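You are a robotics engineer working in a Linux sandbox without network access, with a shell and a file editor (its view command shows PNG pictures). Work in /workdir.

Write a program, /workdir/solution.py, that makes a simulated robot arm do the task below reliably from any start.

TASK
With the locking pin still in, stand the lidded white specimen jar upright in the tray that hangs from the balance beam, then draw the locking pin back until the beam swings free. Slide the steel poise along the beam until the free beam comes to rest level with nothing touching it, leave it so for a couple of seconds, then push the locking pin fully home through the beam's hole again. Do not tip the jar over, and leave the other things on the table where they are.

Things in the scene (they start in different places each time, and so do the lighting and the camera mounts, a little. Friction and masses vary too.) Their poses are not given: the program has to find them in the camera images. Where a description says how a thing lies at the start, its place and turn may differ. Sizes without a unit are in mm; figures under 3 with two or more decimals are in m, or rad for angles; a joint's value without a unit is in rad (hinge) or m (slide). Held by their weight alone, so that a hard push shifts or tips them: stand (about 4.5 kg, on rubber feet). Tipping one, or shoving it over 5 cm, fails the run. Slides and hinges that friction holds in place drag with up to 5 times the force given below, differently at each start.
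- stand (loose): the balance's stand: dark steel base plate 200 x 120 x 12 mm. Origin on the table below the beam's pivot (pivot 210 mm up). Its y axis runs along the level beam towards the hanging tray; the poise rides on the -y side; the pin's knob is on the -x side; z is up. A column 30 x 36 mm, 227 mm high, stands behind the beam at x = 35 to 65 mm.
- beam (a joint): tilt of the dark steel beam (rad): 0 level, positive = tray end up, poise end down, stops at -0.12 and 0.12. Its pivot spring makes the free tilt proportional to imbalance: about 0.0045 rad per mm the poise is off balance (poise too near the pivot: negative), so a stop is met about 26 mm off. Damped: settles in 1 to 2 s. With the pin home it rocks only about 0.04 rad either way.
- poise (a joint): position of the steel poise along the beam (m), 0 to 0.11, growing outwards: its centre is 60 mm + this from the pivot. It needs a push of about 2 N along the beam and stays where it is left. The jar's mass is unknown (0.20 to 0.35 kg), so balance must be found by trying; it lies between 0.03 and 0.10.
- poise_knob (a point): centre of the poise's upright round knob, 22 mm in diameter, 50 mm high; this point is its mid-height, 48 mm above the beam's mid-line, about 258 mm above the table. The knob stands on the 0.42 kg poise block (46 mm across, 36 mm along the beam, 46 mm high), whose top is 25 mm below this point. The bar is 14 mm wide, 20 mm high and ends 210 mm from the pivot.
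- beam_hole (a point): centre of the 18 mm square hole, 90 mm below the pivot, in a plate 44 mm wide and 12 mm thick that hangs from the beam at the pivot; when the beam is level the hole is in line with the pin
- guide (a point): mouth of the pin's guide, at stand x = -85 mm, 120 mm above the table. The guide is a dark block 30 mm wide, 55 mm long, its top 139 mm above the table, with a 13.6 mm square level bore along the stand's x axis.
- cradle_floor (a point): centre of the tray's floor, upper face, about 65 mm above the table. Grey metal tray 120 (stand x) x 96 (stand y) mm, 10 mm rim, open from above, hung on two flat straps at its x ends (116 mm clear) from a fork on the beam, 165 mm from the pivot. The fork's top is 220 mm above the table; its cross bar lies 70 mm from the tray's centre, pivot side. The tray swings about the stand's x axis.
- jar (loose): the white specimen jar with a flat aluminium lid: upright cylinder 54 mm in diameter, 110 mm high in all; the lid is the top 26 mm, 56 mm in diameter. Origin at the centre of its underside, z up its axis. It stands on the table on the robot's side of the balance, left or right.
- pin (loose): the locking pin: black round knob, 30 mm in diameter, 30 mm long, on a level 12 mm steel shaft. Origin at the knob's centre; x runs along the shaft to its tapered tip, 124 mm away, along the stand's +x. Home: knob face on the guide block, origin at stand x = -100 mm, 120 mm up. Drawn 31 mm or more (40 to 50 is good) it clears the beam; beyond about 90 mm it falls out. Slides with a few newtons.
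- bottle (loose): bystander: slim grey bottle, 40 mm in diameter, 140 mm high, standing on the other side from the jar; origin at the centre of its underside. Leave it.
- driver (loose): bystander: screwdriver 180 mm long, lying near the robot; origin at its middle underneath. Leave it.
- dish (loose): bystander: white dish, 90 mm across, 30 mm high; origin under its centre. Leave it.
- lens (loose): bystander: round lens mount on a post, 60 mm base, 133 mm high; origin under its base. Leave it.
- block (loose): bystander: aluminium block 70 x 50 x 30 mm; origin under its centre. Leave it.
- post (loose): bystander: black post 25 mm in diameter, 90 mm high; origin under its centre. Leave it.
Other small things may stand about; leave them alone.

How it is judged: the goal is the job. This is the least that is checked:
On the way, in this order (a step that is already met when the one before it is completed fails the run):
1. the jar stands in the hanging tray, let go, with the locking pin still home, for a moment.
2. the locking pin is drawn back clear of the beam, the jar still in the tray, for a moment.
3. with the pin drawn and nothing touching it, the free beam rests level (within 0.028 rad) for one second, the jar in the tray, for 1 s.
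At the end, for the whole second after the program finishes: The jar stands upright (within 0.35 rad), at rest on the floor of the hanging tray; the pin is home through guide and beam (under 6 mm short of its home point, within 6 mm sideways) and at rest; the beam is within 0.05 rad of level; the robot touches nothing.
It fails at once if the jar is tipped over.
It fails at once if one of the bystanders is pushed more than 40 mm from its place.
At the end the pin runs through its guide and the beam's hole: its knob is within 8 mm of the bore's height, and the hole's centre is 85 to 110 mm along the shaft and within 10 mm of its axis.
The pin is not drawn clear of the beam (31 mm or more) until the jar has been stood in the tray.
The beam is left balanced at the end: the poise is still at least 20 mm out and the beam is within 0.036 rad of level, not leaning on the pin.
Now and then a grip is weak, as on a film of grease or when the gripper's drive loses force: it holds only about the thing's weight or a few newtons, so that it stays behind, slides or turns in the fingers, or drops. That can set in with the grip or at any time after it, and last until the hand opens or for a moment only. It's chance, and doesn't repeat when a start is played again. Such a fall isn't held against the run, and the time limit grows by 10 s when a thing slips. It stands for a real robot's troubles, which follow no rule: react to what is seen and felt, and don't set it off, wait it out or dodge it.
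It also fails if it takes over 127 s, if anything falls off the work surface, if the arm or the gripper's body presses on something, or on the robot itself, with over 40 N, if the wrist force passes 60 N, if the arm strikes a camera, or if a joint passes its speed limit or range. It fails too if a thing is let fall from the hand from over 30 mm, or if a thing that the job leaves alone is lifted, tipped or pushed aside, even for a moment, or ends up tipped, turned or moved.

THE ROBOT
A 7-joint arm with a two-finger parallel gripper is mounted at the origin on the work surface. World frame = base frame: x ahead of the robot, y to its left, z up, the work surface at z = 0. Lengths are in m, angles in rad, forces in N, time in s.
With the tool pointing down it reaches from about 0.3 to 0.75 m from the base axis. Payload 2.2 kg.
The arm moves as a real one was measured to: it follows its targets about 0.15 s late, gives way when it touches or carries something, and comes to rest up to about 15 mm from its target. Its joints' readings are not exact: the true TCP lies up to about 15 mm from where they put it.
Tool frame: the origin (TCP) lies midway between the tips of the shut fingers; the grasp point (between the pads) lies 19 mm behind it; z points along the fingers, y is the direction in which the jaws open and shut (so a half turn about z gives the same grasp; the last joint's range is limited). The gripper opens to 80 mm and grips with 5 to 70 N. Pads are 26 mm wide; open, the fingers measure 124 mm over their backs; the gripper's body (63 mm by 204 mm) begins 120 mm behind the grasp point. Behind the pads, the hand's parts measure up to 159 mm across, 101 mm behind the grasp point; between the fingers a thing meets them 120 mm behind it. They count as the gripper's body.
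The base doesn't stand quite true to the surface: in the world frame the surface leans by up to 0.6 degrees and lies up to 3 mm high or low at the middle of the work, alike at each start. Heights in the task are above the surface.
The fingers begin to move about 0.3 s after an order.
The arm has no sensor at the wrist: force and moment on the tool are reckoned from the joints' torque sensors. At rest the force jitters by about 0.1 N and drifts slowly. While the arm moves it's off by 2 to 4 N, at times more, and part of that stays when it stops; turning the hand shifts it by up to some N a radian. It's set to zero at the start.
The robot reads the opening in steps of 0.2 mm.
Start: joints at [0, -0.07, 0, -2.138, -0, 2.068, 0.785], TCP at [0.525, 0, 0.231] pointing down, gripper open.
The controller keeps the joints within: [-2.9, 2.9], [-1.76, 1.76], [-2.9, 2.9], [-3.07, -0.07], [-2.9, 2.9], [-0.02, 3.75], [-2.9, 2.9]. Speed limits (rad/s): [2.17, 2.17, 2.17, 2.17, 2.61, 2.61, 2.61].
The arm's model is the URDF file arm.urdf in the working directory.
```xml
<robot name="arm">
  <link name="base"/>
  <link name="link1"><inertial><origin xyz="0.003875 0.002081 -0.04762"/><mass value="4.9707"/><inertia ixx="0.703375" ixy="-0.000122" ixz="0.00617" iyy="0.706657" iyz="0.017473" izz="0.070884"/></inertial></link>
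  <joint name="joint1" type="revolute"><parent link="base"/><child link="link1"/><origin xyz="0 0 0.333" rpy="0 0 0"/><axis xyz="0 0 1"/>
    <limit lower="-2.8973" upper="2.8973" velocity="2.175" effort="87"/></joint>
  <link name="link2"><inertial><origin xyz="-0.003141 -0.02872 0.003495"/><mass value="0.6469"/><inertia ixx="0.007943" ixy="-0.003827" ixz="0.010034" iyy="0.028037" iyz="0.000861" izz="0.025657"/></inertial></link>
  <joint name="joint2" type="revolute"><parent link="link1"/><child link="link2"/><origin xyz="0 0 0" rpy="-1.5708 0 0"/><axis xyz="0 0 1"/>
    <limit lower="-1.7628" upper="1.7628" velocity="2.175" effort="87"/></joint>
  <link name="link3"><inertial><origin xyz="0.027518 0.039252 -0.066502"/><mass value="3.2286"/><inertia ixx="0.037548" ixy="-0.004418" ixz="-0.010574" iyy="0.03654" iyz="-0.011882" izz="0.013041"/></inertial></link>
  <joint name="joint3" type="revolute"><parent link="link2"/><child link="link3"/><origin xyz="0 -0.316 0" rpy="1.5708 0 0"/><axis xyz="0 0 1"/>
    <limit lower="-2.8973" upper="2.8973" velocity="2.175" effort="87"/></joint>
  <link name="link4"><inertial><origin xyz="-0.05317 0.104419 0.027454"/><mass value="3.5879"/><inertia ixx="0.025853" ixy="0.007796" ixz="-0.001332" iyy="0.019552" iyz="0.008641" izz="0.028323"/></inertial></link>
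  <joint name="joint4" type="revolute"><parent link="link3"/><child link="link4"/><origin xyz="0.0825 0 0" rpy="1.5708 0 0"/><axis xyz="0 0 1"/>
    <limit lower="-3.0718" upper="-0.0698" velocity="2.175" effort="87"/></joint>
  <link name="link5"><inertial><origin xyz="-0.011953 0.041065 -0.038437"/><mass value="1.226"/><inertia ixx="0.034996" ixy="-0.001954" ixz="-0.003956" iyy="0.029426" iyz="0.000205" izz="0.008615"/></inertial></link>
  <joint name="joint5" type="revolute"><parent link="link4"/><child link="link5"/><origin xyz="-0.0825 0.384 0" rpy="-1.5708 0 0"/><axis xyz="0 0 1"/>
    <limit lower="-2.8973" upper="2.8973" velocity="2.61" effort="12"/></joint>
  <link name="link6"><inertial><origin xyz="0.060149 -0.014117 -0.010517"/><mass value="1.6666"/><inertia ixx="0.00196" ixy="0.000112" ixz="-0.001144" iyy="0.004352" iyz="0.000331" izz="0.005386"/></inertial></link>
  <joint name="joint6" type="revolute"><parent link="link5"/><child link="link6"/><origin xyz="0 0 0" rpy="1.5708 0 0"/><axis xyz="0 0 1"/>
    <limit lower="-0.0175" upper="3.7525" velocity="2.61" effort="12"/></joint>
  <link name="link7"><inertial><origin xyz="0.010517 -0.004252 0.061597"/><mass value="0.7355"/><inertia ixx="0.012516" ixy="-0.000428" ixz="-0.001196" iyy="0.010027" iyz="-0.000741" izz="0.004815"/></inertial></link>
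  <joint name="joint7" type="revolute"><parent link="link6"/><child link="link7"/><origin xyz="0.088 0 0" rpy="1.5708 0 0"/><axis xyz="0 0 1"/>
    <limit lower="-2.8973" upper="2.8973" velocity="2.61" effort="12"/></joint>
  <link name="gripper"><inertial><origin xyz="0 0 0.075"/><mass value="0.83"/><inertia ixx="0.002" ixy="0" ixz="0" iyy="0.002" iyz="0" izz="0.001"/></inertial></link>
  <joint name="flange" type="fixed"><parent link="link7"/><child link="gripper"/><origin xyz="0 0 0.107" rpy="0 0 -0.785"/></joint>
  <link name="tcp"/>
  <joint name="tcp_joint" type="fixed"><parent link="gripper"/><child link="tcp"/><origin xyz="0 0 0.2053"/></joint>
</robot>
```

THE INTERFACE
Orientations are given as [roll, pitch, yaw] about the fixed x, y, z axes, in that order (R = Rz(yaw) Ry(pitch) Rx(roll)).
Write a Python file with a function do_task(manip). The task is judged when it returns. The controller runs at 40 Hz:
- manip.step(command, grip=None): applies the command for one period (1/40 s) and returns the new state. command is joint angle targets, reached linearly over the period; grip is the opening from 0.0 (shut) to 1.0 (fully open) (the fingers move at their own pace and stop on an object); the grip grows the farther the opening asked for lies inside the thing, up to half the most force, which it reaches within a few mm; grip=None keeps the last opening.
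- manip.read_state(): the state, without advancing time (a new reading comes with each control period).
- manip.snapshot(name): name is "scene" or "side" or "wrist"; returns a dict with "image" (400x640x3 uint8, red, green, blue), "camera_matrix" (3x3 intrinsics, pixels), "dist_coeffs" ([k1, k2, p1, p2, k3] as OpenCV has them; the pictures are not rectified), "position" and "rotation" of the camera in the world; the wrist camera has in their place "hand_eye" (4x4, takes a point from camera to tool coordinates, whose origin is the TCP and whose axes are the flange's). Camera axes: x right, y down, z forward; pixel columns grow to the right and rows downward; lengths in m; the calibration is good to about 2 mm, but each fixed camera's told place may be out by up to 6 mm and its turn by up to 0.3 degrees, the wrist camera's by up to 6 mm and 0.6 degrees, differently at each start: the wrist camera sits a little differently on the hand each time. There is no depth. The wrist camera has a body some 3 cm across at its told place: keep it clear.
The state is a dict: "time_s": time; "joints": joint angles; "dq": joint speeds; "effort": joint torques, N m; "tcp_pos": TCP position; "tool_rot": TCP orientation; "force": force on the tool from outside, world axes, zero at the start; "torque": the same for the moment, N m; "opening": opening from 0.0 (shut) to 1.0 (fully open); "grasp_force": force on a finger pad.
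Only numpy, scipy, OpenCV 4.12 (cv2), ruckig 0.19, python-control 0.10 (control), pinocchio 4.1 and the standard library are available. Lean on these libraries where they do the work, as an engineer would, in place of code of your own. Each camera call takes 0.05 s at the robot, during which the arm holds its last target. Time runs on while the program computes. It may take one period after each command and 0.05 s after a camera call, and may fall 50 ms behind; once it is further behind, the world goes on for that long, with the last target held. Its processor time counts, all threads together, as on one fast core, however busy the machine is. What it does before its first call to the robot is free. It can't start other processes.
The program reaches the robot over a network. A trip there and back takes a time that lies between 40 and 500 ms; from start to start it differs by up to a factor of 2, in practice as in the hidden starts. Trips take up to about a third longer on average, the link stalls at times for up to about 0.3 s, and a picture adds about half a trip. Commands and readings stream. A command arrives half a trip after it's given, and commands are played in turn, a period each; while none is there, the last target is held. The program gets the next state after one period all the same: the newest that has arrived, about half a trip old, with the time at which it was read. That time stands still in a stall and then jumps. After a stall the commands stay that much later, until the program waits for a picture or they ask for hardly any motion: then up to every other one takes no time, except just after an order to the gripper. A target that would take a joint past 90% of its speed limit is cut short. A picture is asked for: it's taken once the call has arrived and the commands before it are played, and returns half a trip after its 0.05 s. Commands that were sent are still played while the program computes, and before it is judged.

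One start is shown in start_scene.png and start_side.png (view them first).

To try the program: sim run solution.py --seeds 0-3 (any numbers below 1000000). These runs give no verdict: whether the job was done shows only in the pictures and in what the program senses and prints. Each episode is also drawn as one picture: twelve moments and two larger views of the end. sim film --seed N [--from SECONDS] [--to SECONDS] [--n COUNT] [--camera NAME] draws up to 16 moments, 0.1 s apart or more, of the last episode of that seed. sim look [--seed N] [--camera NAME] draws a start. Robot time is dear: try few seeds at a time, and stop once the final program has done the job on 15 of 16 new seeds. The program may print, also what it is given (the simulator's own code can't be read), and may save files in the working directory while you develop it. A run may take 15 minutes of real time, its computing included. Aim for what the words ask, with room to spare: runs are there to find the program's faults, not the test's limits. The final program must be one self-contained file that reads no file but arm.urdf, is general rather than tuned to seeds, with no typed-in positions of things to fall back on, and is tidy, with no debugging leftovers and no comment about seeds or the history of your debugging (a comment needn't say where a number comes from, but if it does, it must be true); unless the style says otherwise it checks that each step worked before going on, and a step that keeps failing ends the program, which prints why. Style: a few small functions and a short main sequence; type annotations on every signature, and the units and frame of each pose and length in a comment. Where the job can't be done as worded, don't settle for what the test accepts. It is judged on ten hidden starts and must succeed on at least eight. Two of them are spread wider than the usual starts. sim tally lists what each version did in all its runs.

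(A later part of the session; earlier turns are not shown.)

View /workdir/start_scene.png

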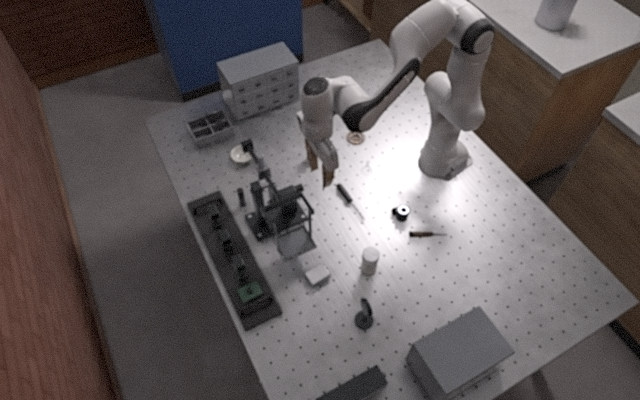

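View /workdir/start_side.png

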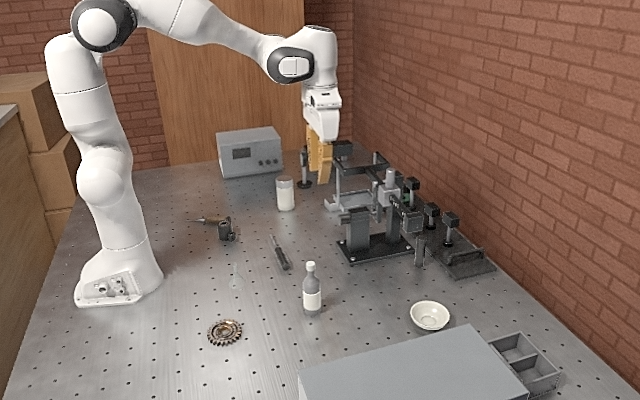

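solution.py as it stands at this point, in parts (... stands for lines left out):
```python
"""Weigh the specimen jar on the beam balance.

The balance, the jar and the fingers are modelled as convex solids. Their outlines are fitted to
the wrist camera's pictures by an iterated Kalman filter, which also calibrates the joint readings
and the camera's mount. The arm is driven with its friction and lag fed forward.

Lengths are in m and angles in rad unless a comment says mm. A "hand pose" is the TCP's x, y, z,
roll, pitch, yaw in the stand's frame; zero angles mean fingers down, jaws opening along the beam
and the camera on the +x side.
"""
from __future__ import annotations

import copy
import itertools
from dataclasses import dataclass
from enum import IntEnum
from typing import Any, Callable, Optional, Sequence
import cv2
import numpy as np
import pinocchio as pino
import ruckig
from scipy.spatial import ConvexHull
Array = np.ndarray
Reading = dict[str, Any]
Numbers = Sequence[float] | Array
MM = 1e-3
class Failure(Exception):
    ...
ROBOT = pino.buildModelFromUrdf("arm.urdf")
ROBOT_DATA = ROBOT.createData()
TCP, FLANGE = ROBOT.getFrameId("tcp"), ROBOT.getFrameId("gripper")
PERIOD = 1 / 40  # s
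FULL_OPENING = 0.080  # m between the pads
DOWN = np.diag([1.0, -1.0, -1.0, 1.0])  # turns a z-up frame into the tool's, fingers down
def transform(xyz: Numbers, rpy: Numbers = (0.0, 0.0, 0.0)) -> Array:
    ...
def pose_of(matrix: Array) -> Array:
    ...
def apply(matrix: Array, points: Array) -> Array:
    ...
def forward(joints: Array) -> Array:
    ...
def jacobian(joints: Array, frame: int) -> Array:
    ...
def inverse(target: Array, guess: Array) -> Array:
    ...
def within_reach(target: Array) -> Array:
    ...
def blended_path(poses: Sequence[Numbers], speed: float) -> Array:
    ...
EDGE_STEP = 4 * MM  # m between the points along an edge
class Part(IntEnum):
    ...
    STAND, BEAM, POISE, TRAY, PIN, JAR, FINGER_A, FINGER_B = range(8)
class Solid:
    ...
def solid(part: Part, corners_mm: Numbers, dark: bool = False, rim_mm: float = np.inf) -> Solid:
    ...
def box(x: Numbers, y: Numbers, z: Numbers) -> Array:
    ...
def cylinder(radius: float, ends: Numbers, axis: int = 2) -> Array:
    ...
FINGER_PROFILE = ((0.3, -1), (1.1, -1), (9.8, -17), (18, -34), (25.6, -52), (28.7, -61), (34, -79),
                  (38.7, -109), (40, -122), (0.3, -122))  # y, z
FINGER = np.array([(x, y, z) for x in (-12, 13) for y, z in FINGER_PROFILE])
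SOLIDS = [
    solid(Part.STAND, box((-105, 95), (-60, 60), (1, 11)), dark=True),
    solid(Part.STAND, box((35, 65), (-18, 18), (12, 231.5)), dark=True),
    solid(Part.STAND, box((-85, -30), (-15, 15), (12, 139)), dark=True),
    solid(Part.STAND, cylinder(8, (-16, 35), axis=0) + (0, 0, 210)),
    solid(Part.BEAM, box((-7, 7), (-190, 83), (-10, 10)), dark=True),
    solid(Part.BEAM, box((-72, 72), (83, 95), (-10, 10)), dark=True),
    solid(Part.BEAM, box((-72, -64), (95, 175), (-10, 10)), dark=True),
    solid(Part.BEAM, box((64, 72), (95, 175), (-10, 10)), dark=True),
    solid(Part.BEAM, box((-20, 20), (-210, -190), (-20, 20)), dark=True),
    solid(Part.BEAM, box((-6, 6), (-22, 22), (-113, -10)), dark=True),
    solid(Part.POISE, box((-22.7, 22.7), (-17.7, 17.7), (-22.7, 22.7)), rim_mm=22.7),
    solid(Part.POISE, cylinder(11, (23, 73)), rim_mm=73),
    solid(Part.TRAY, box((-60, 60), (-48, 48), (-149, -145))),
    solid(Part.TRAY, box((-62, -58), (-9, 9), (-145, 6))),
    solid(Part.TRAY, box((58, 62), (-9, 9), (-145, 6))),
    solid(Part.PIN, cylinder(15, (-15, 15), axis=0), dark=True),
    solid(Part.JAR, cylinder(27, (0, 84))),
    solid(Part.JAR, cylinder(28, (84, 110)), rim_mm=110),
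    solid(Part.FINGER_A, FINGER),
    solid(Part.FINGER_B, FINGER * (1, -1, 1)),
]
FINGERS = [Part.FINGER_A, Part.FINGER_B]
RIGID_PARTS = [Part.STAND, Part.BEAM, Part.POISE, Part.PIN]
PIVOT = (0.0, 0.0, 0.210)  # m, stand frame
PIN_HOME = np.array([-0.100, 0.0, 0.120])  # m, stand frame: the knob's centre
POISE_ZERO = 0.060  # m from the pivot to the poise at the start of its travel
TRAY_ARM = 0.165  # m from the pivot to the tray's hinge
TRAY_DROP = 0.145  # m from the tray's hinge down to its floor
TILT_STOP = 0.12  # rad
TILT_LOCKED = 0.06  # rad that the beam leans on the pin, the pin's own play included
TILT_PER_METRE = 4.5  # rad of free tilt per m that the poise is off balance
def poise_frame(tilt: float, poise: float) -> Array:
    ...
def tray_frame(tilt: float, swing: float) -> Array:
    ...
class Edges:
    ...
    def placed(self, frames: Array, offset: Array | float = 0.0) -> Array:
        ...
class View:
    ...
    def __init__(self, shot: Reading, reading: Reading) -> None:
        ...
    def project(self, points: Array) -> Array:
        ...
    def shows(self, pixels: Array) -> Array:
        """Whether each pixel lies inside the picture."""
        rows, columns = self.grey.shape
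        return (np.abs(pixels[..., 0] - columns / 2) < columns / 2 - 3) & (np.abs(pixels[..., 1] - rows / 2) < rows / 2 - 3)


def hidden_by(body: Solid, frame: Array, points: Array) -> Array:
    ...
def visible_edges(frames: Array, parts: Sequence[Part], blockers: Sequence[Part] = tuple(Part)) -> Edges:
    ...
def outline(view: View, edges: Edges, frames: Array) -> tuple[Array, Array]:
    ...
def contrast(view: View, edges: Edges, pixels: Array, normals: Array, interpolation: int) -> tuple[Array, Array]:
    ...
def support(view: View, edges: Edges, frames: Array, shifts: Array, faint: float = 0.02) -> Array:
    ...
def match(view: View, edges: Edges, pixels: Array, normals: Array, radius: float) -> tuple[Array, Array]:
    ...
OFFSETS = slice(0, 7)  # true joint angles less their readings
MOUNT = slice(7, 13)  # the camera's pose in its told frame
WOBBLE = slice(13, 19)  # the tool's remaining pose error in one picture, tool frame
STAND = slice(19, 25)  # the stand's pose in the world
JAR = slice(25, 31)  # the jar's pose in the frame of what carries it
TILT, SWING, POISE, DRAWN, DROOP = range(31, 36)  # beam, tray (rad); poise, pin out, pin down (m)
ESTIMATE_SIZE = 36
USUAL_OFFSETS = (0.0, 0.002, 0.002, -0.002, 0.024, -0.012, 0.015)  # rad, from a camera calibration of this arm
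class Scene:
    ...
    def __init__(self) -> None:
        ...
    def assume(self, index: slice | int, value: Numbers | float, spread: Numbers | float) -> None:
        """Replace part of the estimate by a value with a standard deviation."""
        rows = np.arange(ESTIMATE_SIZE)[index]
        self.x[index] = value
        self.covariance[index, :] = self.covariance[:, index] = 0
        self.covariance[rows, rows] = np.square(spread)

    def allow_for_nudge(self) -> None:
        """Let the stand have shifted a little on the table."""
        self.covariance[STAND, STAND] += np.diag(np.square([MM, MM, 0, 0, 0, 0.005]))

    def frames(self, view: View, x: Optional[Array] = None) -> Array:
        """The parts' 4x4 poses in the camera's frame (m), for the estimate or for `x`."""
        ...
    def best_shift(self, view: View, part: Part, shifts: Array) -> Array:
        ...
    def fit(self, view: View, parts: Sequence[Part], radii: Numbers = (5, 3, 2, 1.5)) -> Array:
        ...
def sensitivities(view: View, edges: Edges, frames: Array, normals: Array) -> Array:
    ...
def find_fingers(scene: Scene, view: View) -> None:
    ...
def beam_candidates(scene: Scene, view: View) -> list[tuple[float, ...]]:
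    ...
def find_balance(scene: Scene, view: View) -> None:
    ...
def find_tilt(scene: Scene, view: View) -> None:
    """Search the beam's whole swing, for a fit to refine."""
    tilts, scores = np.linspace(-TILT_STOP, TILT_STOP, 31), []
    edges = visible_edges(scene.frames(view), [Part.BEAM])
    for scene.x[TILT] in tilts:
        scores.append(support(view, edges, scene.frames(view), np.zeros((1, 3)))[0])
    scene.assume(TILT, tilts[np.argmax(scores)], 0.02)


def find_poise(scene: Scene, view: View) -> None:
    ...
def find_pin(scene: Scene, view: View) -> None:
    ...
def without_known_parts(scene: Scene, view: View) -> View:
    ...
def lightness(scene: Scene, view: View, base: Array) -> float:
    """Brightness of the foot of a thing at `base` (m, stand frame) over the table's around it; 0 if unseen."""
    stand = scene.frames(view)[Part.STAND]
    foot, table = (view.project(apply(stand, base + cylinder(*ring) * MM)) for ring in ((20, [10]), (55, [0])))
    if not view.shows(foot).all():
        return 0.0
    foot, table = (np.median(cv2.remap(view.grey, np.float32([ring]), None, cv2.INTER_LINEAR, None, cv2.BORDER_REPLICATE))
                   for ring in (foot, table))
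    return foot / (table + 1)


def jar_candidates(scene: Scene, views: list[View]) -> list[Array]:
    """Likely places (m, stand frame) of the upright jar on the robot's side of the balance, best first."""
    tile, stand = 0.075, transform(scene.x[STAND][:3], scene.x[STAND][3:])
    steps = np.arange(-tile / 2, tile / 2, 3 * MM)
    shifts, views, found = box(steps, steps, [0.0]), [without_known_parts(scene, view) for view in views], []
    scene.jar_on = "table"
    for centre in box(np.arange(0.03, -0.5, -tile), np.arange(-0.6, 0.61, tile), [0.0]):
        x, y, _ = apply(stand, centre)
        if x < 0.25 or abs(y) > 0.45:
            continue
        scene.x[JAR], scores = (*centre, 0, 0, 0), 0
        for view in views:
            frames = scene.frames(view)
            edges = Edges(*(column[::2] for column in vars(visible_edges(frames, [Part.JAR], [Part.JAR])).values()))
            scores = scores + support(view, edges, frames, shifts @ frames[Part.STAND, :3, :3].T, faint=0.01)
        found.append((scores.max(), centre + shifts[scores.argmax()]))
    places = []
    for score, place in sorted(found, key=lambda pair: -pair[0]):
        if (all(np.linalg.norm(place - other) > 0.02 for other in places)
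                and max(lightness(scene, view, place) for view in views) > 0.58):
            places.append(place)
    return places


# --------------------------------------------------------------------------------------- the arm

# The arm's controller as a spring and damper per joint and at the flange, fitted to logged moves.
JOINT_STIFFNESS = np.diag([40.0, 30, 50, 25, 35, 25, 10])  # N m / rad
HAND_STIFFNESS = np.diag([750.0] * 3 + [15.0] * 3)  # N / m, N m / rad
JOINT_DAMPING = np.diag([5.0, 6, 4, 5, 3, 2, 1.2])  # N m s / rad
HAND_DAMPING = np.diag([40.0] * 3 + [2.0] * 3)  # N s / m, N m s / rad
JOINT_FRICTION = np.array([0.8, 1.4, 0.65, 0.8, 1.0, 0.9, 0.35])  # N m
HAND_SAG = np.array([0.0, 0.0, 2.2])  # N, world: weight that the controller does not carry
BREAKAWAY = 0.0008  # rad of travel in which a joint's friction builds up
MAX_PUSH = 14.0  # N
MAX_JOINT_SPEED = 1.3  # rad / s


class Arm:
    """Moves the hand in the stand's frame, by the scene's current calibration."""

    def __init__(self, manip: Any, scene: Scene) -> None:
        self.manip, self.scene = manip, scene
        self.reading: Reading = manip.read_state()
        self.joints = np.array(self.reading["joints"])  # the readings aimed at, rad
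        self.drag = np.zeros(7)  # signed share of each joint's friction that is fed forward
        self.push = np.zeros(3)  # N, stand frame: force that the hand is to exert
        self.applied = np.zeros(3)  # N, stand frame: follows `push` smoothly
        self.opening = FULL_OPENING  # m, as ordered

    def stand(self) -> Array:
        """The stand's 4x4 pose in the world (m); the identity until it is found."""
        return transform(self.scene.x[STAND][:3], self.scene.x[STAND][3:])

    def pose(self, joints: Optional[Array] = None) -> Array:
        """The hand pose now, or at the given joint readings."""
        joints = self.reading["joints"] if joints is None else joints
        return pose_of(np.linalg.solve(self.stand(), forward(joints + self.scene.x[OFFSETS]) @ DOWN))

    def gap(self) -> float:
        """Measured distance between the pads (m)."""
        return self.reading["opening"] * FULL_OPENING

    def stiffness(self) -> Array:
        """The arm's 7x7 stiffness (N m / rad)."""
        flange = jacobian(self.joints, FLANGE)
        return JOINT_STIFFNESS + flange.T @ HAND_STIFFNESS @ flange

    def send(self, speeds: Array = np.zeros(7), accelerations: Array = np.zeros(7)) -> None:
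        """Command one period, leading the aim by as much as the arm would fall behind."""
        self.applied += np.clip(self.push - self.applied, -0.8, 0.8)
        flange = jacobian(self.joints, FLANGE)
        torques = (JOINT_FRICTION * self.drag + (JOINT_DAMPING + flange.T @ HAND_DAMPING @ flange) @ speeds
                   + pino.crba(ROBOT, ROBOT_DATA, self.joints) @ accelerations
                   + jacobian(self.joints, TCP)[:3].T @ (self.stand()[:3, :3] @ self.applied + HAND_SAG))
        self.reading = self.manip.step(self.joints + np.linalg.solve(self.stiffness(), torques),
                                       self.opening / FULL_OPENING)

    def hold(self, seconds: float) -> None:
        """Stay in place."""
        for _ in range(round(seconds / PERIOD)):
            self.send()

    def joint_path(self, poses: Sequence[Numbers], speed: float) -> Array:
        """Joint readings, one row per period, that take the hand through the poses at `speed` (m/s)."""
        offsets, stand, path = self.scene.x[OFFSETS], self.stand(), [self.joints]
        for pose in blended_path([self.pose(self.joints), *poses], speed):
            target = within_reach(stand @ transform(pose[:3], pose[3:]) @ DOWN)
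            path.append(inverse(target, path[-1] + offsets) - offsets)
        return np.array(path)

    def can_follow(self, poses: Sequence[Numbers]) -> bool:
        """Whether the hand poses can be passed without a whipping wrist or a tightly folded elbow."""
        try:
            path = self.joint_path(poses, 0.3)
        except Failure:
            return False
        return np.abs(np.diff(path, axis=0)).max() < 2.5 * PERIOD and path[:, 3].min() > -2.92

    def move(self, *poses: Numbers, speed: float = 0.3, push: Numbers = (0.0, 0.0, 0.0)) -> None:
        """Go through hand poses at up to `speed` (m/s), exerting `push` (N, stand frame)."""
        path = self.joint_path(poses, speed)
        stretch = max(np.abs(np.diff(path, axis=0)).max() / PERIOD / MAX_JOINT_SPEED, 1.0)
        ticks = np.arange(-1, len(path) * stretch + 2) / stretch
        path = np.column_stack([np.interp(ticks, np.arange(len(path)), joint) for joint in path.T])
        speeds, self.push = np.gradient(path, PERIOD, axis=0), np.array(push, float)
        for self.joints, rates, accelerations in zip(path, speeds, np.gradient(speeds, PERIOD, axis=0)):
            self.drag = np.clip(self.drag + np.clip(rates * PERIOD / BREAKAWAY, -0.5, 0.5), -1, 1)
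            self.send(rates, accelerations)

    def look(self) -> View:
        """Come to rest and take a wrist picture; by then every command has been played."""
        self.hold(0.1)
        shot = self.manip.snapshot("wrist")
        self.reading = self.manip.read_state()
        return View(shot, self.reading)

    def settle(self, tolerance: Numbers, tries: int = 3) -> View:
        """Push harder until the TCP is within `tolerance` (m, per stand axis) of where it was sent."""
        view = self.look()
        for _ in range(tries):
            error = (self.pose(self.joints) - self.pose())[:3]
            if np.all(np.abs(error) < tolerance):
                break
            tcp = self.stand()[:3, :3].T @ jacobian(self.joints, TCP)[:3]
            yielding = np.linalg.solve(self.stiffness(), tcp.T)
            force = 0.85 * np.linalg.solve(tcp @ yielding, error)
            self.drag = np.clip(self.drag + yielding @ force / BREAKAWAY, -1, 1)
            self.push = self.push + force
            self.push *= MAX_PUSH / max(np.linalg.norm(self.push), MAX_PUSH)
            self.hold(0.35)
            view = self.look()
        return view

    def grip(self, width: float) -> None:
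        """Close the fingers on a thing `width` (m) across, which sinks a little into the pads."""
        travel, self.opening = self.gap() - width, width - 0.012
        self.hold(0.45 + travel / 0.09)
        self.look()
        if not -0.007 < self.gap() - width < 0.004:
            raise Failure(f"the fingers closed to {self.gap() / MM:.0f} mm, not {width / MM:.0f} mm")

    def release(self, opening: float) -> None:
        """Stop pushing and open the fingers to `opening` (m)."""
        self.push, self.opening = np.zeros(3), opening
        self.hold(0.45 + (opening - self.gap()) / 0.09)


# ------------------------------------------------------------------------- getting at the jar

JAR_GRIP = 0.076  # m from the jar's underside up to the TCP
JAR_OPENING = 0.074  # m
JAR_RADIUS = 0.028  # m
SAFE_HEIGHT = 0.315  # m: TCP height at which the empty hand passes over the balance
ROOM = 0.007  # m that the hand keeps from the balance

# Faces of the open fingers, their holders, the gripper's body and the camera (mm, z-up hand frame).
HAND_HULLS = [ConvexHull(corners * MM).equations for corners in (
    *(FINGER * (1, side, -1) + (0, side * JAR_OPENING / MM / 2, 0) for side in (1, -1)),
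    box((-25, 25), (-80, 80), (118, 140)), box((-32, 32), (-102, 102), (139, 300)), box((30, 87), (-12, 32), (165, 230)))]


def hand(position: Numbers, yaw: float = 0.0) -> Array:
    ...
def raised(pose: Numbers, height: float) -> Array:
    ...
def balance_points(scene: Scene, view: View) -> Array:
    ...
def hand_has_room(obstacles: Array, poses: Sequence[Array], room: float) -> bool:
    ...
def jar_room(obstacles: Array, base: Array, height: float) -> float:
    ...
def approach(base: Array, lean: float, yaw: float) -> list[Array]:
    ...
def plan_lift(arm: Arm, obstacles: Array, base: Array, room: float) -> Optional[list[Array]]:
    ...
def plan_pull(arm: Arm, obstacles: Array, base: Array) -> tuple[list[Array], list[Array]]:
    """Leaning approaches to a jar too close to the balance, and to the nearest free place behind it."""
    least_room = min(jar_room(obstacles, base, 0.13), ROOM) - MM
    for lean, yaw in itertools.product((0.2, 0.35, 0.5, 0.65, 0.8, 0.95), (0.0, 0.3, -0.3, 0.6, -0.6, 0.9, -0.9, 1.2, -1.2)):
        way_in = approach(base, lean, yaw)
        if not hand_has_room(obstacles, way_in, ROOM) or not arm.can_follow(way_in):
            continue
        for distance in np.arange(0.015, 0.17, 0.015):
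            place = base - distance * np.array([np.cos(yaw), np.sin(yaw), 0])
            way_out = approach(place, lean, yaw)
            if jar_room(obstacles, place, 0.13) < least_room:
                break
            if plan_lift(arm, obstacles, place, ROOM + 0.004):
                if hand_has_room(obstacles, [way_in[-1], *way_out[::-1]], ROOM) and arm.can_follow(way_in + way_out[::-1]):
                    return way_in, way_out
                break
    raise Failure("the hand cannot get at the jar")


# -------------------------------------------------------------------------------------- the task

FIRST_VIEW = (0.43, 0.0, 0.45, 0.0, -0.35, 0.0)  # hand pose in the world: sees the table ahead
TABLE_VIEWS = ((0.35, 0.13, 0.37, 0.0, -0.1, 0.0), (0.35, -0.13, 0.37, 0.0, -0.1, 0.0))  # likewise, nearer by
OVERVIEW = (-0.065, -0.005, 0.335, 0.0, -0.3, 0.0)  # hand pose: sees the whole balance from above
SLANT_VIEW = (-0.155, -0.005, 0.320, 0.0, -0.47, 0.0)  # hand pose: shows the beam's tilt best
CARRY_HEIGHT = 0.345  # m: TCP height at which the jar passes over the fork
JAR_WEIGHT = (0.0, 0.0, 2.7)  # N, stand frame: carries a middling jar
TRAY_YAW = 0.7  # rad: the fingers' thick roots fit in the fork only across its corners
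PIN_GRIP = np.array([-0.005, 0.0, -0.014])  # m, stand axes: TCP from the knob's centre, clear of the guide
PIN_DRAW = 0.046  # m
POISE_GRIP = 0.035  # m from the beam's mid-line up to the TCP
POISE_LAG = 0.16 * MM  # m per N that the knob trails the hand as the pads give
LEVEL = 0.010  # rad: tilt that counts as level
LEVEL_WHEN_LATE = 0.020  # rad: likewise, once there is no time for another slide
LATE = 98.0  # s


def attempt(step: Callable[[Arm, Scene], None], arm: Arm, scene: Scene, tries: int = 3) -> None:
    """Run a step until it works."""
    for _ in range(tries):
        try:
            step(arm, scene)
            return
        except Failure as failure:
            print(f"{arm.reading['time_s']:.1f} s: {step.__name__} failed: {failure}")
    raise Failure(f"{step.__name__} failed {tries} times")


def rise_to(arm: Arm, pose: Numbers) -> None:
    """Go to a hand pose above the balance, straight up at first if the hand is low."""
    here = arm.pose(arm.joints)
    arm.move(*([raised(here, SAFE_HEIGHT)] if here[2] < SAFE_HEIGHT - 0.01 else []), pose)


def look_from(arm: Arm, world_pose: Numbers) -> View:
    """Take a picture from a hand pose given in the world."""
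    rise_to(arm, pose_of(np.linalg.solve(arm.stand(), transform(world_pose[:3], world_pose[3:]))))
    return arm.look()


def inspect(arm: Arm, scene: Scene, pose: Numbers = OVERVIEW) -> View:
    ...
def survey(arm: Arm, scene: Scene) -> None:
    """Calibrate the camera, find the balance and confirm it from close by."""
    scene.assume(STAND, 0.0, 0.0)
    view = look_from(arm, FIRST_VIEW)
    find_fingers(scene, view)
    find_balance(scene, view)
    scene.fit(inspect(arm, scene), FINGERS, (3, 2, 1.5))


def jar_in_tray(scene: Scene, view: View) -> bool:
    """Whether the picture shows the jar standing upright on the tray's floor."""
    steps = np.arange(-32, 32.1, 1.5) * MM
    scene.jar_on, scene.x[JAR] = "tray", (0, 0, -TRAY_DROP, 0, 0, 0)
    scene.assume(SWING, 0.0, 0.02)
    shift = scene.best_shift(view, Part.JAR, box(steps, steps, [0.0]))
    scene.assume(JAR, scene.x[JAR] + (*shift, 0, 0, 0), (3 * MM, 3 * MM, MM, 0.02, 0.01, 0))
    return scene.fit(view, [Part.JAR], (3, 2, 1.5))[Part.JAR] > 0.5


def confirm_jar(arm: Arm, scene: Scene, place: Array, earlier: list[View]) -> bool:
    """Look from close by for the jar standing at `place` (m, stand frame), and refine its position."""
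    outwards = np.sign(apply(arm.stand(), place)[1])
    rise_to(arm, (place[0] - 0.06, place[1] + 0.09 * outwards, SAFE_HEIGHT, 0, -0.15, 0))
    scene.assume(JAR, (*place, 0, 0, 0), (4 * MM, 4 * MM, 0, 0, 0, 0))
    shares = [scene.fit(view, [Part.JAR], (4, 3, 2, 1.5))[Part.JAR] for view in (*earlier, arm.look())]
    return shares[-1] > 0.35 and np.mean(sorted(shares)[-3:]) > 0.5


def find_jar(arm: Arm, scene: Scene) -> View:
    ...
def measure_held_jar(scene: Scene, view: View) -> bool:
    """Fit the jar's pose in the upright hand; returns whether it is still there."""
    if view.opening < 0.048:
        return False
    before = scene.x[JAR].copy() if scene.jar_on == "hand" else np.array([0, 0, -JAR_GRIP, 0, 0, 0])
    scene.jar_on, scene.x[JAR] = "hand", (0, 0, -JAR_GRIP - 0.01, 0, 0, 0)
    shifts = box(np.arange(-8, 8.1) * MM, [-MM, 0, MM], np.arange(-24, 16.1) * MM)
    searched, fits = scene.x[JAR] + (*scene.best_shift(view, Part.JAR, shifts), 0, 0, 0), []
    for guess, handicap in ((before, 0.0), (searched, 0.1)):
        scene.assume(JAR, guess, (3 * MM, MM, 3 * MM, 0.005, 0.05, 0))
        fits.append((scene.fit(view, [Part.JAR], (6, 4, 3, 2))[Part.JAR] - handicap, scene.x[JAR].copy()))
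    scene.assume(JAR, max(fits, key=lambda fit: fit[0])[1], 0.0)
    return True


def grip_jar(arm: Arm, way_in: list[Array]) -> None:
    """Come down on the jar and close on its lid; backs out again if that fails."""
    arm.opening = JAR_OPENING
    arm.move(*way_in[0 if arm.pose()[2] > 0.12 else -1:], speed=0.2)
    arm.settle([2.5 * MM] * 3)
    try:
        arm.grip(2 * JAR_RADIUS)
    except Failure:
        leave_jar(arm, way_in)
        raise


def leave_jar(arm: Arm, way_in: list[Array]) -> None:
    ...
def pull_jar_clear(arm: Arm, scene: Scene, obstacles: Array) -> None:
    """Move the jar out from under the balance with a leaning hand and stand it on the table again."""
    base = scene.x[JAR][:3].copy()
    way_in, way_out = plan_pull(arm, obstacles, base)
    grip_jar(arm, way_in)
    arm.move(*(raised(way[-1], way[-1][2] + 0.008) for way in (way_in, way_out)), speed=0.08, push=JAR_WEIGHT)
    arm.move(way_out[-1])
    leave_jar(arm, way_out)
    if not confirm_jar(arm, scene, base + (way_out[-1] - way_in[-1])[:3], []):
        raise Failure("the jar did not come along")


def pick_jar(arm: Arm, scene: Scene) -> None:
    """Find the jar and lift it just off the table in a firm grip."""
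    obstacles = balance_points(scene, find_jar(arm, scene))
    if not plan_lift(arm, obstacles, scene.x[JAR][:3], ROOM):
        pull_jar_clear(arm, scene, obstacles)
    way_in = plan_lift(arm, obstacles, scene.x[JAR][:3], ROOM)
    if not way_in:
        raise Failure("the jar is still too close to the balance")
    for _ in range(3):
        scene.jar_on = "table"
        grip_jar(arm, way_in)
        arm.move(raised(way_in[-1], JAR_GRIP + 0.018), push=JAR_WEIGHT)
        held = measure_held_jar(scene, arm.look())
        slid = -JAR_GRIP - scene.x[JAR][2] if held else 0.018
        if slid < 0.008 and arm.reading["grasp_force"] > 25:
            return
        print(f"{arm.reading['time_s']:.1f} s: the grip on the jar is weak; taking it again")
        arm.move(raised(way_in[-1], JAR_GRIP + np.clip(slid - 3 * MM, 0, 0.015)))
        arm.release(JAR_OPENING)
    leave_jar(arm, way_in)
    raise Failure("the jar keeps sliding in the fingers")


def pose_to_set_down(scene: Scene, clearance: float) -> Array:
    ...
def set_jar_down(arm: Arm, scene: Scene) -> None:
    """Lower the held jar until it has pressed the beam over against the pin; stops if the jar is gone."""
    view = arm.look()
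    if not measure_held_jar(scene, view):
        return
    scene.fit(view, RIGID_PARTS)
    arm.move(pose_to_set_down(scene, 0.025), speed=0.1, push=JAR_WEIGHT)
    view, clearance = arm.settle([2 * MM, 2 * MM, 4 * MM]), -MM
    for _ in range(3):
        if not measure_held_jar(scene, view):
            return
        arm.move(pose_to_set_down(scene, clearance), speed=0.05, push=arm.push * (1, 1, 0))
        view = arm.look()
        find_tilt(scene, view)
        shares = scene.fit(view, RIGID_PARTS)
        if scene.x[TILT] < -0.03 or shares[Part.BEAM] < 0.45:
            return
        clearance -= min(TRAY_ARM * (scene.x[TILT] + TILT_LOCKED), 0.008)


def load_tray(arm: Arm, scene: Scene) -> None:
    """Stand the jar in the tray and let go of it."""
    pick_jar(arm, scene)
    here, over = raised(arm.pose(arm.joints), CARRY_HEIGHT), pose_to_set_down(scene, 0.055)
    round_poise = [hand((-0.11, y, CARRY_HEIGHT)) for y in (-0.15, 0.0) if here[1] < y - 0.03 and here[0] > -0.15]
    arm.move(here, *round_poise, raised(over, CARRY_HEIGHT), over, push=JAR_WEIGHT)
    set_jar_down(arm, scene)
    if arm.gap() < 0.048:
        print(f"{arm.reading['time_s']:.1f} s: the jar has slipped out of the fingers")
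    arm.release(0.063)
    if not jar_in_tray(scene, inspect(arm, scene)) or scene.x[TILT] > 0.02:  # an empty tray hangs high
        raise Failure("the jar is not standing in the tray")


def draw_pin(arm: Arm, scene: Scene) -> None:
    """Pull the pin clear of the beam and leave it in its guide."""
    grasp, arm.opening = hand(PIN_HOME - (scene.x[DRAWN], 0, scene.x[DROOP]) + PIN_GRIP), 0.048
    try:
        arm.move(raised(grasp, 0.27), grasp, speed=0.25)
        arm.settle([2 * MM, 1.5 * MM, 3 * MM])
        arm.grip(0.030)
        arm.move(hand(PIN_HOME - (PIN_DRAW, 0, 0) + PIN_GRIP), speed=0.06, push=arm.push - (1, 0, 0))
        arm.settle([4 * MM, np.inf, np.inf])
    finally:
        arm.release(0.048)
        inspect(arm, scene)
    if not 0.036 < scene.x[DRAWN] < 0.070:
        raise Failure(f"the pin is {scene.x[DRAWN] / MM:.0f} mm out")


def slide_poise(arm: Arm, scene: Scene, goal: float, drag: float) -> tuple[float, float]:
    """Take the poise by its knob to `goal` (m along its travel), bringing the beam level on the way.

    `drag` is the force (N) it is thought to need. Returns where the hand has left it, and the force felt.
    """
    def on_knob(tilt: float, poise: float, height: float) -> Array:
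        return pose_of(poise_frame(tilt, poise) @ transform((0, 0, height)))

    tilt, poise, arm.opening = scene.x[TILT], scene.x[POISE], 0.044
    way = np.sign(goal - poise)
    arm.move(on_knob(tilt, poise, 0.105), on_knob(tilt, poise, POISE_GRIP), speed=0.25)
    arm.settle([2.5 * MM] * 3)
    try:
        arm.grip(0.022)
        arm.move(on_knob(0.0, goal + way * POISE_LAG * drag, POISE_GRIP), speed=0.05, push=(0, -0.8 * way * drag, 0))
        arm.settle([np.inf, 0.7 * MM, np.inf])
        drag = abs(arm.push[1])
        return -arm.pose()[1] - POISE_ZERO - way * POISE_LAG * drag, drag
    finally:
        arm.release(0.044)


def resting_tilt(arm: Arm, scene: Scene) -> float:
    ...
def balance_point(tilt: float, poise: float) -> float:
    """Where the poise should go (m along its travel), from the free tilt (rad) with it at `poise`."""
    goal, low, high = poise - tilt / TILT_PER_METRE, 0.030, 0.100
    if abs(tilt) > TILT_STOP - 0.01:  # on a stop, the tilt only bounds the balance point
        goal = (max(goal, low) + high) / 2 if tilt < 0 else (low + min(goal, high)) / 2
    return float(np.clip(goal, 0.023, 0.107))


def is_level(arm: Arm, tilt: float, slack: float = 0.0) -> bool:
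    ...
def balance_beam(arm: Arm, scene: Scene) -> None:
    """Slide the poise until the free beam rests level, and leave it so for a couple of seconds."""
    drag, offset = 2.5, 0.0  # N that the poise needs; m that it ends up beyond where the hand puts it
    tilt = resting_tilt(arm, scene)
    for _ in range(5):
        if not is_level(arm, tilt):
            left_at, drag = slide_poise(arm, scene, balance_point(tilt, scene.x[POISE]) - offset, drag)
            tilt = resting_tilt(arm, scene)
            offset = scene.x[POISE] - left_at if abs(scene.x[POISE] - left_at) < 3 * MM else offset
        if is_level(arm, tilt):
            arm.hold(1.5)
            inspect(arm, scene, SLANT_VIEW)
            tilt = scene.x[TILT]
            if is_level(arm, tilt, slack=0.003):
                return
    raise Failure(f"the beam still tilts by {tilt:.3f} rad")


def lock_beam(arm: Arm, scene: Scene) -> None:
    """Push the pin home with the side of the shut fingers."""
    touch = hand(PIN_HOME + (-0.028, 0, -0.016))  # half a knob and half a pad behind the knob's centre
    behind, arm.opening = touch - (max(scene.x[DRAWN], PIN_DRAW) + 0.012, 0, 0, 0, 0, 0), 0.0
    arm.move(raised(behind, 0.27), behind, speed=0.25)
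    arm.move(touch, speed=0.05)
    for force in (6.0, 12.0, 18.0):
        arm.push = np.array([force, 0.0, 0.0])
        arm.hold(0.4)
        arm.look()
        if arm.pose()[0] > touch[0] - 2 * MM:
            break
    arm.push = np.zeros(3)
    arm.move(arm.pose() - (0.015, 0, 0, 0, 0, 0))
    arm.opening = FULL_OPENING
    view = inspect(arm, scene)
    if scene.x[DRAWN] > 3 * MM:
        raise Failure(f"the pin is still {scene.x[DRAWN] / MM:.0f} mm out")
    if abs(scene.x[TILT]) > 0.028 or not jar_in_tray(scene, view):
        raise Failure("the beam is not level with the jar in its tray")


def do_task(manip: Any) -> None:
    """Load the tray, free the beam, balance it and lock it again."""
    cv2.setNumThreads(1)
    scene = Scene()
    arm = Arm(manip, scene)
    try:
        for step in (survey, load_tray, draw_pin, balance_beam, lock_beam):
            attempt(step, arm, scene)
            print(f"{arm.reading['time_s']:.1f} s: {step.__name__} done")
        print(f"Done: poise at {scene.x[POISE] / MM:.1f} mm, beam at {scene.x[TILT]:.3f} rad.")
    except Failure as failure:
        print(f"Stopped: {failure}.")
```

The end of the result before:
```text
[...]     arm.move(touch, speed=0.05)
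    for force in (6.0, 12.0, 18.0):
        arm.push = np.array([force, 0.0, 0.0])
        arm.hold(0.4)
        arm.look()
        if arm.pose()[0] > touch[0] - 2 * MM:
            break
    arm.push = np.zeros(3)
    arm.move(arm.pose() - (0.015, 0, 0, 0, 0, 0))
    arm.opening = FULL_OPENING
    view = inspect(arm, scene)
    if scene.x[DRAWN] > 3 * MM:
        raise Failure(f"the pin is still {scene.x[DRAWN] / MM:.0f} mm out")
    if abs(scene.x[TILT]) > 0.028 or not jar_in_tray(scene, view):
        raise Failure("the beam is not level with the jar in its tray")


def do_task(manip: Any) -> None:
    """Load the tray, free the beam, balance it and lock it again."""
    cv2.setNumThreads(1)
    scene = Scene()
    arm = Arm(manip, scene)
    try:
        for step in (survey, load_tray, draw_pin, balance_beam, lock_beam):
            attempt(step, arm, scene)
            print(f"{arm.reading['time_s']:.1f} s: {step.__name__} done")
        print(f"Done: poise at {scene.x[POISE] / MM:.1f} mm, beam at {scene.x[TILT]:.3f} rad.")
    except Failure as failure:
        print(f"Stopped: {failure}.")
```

```bash
cd /workdir; python - <<'E'
import pickle,glob,numpy as np
d=np.array([np.abs(s['state']['dq']).max() for f in glob.glob('data/r_*') for s in pickle.load(open(f,'rb'))[1]]);print(len(d),np.sort(d)[-12:].round(3),np.median(d))
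s=open('solution.py').read()
def sub(a,b):
    global s
    assert s.count(a)==1,(a,s.count(a));s=s.replace(a,b)
sub('''        self.hold(0.1)
        shot = self.manip.snapshot("wrist")
        self.reading = self.manip.read_state()
''','''        for _ in range(3):
            self.hold(0.1)
            shot = self.manip.snapshot("wrist")
            self.reading = self.manip.read_state()
            if np.abs(self.reading["dq"]).max() < 0.05:
                break
''')
sub('''        for self.joints, rates, accelerations in zip(path, speeds, np.gradient(speeds, PERIOD, axis=0)):
''','''        for joints, rates, accelerations in zip(path, speeds, np.gradient(speeds, PERIOD, axis=0)):
            self.joints = joints
''')
sub("    for scene.x[TILT] in tilts:\n","    for tilt in tilts:\n        scene.x[TILT] = tilt\n")
sub("as a spring and damper per joint and at the flange, fitted to logged moves.","as a spring and damper per joint and at the flange; matches the arm's measured moves.")
sub("if slid < 0.008 and arm.reading[\"grasp_force\"] > 25:","if slid < 0.011 and arm.reading[\"grasp_force\"] > FIRM_GRIP:")
sub("JAR_WEIGHT = (","FIRM_GRIP = 25.0  # N on a pad\nEMPTY_GAP = 0.048  # m between the pads below which they no longer hold the jar\nJAR_WEIGHT = (")
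sub("view.opening < 0.048","view.opening < EMPTY_GAP");sub("arm.gap() < 0.048","arm.gap() < EMPTY_GAP")
sub("PIN_DRAW = 0.046  # m\n","PIN_DRAW = 0.046  # m\nPIN_OPENING, POISE_OPENING = 0.048, 0.044  # m between the pads on the way to each knob\n")
sub("PIN_GRIP), 0.048","PIN_GRIP), PIN_OPENING");sub("release(0.048)","release(PIN_OPENING)");sub("scene.x[POISE], 0.044","scene.x[POISE], POISE_OPENING");sub("release(0.044)","release(POISE_OPENING)")
sub("[Part.JAR] > 0.5\n","[Part.JAR] > 0.45\n");sub("scene.x[TILT] > 0.02:","scene.x[TILT] > 0.0:")
sub('''    view = inspect(arm, scene)
    if scene.x[DRAWN] > 3 * MM:
        raise Failure(f"the pin is still {scene.x[DRAWN] / MM:.0f} mm out")
    if abs(scene.x[TILT]) > 0.028 or not jar_in_tray(scene, view):
        raise Failure("the beam is not level with the jar in its tray")
''','''    inspect(arm, scene)
    if scene.x[DRAWN] > 3 * MM:
        raise Failure(f"the pin is still {scene.x[DRAWN] / MM:.0f} mm out")


def check_result(arm: Arm, scene: Scene) -> None:
    """Make sure that the locked beam is still level with the jar standing in its tray."""
    if not jar_in_tray(scene, inspect(arm, scene)):
        raise Failure("the jar is not standing in the tray")
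    if abs(scene.x[TILT]) > 0.028:
        raise Failure(f"the locked beam tilts by {scene.x[TILT]:.3f} rad")
''')
sub('''balance_beam, lock_beam):
            attempt(step, arm, scene)
            print(f"{arm.reading['time_s']:.1f} s: {step.__name__} done")
        print(f"Done: poise at {scene.x[POISE] / MM:.1f} mm, beam at {scene.x[TILT]:.3f} rad.")
    except Failure as failure:
        print(f"Stopped: {failure}.")''','''balance_beam, lock_beam, check_result):
            attempt(step, arm, scene)
    except Failure as failure:
        report(arm, f"stopped, as {failure}")''')
a=s.index("def attempt");b=s.index("def rise_to")
s=s[:a]+'''def report(arm: Arm, message: str) -> None:
    """Print a message with the robot's time."""
    print(f"{arm.reading['time_s']:5.1f} s: {message}")


def attempt(step: Callable[[Arm, Scene], None], arm: Arm, scene: Scene, tries: int = 3) -> None:
    """Run a step until it works."""
    for _ in range(tries):
        try:
            step(arm, scene)
        except Failure as failure:
            report(arm, f"{step.__name__} failed: {failure}")
        else:
            report(arm, f"{step.__name__} done: beam {scene.x[TILT]:+.3f} rad, poise {scene.x[POISE] / MM:.1f} mm, "
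                        f"pin {scene.x[DRAWN] / MM:.1f} mm out")
            return
    raise Failure(f"{step.__name__} failed {tries} times")


'''+s[b:]
sub('''print(f"{arm.reading['time_s']:.1f} s: the grip on the jar is weak; taking it again")''','''report(arm, "the grip on the jar is weak; taking it again")''')
sub('''print(f"{arm.reading['time_s']:.1f} s: the jar has slipped out of the fingers")''','''report(arm, "the jar has slipped out of the fingers")''')
sub("    way_in, way_out = plan_pull(arm, obstacles, base)\n","    way_in, way_out = plan_pull(arm, obstacles, base)\n    report(arm, \"the jar is too close to the balance; pulling it clear first\")\n")
sub('''            tilt = resting_tilt(arm, scene)
            offset =''','''            tilt = resting_tilt(arm, scene)
            report(arm, f"with the poise at {scene.x[POISE] / MM:.1f} mm the beam rests at {tilt:+.3f} rad")
            offset =''')
# long lines and units
sub('''        rows, columns = self.grey.shape
        return (np.abs(pixels[..., 0] - columns / 2) < columns / 2 - 3) & (np.abs(pixels[..., 1] - rows / 2) < rows / 2 - 3)''','''        middle = np.array(self.grey.shape[::-1]) / 2
        return np.all(np.abs(pixels - middle) < middle - 3, axis=-1)''')
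sub('''    foot, table = (view.project(apply(stand, base + cylinder(*ring) * MM)) for ring in ((20, [10]), (55, [0])))
    if not view.shows(foot).all():
        return 0.0
    foot, table = (np.median(cv2.remap(view.grey, np.float32([ring]), None, cv2.INTER_LINEAR, None, cv2.BORDER_REPLICATE))
                   for ring in (foot, table))
    return foot / (table + 1)''','''    rings = view.project(apply(stand, base + np.array([cylinder(20, [10]), cylinder(55, [0])]) * MM))
    greys = cv2.remap(view.grey, np.float32(rings), None, cv2.INTER_LINEAR, borderMode=cv2.BORDER_REPLICATE)
    foot, table = np.median(greys, axis=1)
    return foot / (table + 1) if view.shows(rings[0]).all() else 0.0''')
sub('''    box((-25, 25), (-80, 80), (118, 140)), box((-32, 32), (-102, 102), (139, 300)), box((30, 87), (-12, 32), (165, 230)))]''','''    box((-25, 25), (-80, 80), (118, 140)),
    box((-32, 32), (-102, 102), (139, 300)),
    box((30, 87), (-12, 32), (165, 230)))]''')
sub('''    for lean, yaw in itertools.product((0.2, 0.35, 0.5, 0.65, 0.8, 0.95), (0.0, 0.3, -0.3, 0.6, -0.6, 0.9, -0.9, 1.2, -1.2)):''','''    leans, yaws = np.arange(0.2, 1.0, 0.15), sorted(np.arange(4, -5, -1) * 0.3, key=abs)  # rad, mildest first
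    for lean, yaw in itertools.product(leans, yaws):''')
sub('''                if hand_has_room(obstacles, [way_in[-1], *way_out[::-1]], ROOM) and arm.can_follow(way_in + way_out[::-1]):
''','''                retreat = way_out[::-1]
                if hand_has_room(obstacles, way_in[-1:] + retreat, ROOM) and arm.can_follow(way_in + retreat):
''')
sub("    tile, stand = 0.075, transform(scene.x[STAND][:3], scene.x[STAND][3:])\n","    tile = 0.075  # m: side of a square within which the jar's outline keeps its shape\n")
sub("x, y, _ = apply(stand, centre)\n","x, y, _ = apply(scene.stand(), centre)  # m, world: only the free table within reach is searched\n")
sub('''    def stand(self) -> Array:
        """The stand's 4x4 pose in the world (m); the identity until it is found."""
        return transform(self.scene.x[STAND][:3], self.scene.x[STAND][3:])

''','')
sub('''    def allow_for_nudge''','''    def stand(self) -> Array:
        """The stand's 4x4 pose in the world (m); the identity until it is found."""
        return transform(self.x[STAND][:3], self.x[STAND][3:])

    def allow_for_nudge''')
i=s.index("class Arm");s=s[:i]+s[i:].replace("self.stand()","self.scene.stand()").replace("arm.stand()","arm.scene.stand()")
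sub("apply(arm.scene.stand(), place)","apply(scene.stand(), place)")
sub("> 0.58):","> 0.58):  # rules out dark-footed things")
sub('''    arm.move(*way_in[0 if arm.pose()[2] > 0.12 else -1:], speed=0.2)
''','''    already_down = arm.pose()[2] < 0.12  # m above the table
    arm.move(*(way_in[-1:] if already_down else way_in), speed=0.2)
''')
sub("    arm.release(0.063)\n","    arm.release(0.063)  # m: any wider and the fingers would near the fork\n")
sub('''def on_knob(tilt: float, poise: float, height: float) -> Array:
''','''def on_knob(tilt: float, poise: float, height: float) -> Array:
        """Hand pose in line with the knob, `height` (m) above the beam's mid-line."""
''')
sub("    for force in (6.0, 12.0, 18.0):","    for force in (6.0, 12.0, 18.0):  # N along the pin")
sub("  # half a knob and half a pad behind the knob's centre","  # hand pose against the knob of the pin at home")
sub("goal, low, high = poise - tilt / TILT_PER_METRE, 0.030, 0.100","goal, low, high = poise - tilt / TILT_PER_METRE, 0.030, 0.100  # m: it lies between low and high")
sub('''Lengths are in m and angles in rad unless a comment says mm.''','''Lengths are in m and angles in rad unless a comment says mm; positions are in the stand's frame
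unless a comment names another.''')
sub(''' A "hand pose" is the TCP's x, y, z,
roll, pitch, yaw in the stand's frame; zero angles mean fingers down, jaws opening along the beam
and the camera on the +x side.''',''' A "hand pose" is the TCP's x, y, z, roll, pitch, yaw in the stand's
frame; zero angles mean fingers down, jaws opening along the beam and the camera on the +x side.''')
open('solution.py','w').write(s)
E
awk 'length>120{print FILENAME": "FNR": "length}' solution.py; grep -c '^def \|^    def ' solution.py; grep '^def ' solution.py | sort | uniq -d; sed -i 's/arm.stand()/sc.stand()/g' dev/plan_t.py; export OMP_NUM_THREADS=1 OPENBLAS_NUM_THREADS=1; python dev/plan_t.py 1 60 | tail -1; time sim run solution.py --seeds 100-103
```

```text
221 [0.003 0.003 0.003 0.003 0.003 0.003 0.003 0.003 0.003 0.004 0.004 0.005] 0.0018256901770802429
88
Counter({'ok': 47, 'pull': 9}) [-1.0049 -1.2659 -0.2998 -2.9466 -0.4405  1.4581 -1.5876] [ 0.8054  0.7718  0.5685 -0.8083  1.2724  2.9526  2.0933]
seed 100: ran (64.09 s, 0.92 s of it while the program computed)
  peaks (forces smoothed over 0.04 s; joint_speed as a share of its limit): {'wrist_N': 8.87, 'joint_speed': 0.6}
  printed:
      4.1 s: survey done: beam +0.055 rad, poise 4.5 mm, pin 0.0 mm out
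     28.2 s: load_tray done: beam -0.058 rad, poise 3.6 mm, pin 0.0 mm out
     36.8 s: draw_pin done: beam -0.123 rad, poise 3.5 mm, pin 46.9 mm out
     52.3 s: with the poise at 65.0 mm the beam rests at -0.010 rad
     54.4 s: balance_beam done: beam -0.010 rad, poise 65.0 mm, pin 47.4 mm out
     62.1 s: lock_beam done: beam -0.011 rad, poise 65.0 mm, pin -0.4 mm out
     62.7 s: check_result done: beam -0.011 rad, poise 65.1 mm, pin -0.5 mm out
seed 101: ran (71.13 s, 0.84 s of it while the program computed)
  peaks (forces smoothed over 0.04 s; joint_speed as a share of its limit): {'wrist_N': 7.78, 'joint_speed': 0.61}
  printed:
      4.2 s: survey done: beam +0.056 rad, poise 4.8 mm, pin -0.1 mm out
     27.1 s: load_tray done: beam -0.061 rad, poise 4.2 mm, pin 0.0 mm out
     35.6 s: draw_pin done: beam -0.125 rad, poise 4.3 mm, pin 48.9 mm out
     49.0 s: with the poise at 65.3 mm the beam rests at -0.102 rad
     59.5 s: with the poise at 86.8 mm the beam rests at -0.006 rad
     61.5 s: balance_beam done: beam -0.006 rad, poise 86.9 mm, pin 49.4 mm out
     69.2 s: lock_beam done: beam -0.007 rad, poise 87.9 mm, pin -0.5 mm out
     69.7 s: check_result done: beam -0.006 rad, poise 88.0 mm, pin -0.5 mm out
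seed 102: ran (77.87 s, 0.94 s of it while the program computed)
  peaks (forces smoothed over 0.04 s; joint_speed as a share of its limit): {'wrist_N': 10.03, 'joint_speed': 0.6}
  printed:
      4.2 s: survey done: beam +0.055 rad, poise 8.3 mm, pin -0.0 mm out
     28.1 s: load_tray done: beam -0.063 rad, poise 7.6 mm, pin 0.0 mm out
     36.9 s: draw_pin done: beam -0.124 rad, poise 7.2 mm, pin 46.8 mm out
     53.7 s: with the poise at 66.1 mm the beam rests at -0.088 rad
     65.8 s: with the poise at 86.2 mm the beam rests at -0.004 rad
     67.9 s: balance_beam done: beam -0.004 rad, poise 86.2 mm, pin 46.9 mm out
     75.8 s: lock_beam done: beam -0.004 rad, poise 86.8 mm, pin -0.5 mm out
     76.4 s: check_result done: beam -0.004 rad, poise 86.8 mm, pin -0.6 mm out
seed 103: ran (73.51 s, 1.06 s of it while the program computed)
  peaks (forces smoothed over 0.04 s; joint_speed as a share of its limit): {'wrist_N': 8.74, 'joint_speed': 0.6}
  printed:
      4.1 s: survey done: beam +0.059 rad, poise 9.1 mm, pin -0.4 mm out
     27.5 s: load_tray done: beam -0.057 rad, poise 8.4 mm, pin 0.0 mm out
     36.1 s: draw_pin done: beam -0.124 rad, poise 8.5 mm, pin 46.6 mm out
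     50.4 s: with the poise at 66.2 mm the beam rests at -0.041 rad
     61.7 s: with the poise at 75.3 mm the beam rests at -0.000 rad
     63.7 s: balance_beam done: beam -0.001 rad, poise 75.3 mm, pin 47.1 mm out
     71.5 s: lock_beam done: beam +0.001 rad, poise 76.0 mm, pin -0.6 mm out
     72.0 s: check_result done: beam +0.001 rad, poise 76.0 mm, pin -0.7 mm out
seed 100 drawn, picture: /workdir/pics/film_27_100.png
seed 101 drawn, picture: /workdir/pics/film_27_101.png
seed 102 drawn, picture: /workdir/pics/film_27_102.png
seed 103 drawn, picture: /workdir/pics/film_27_103.png
4 run

real	4m10.469s
user	0m0.065s
sys	0m0.032s
```

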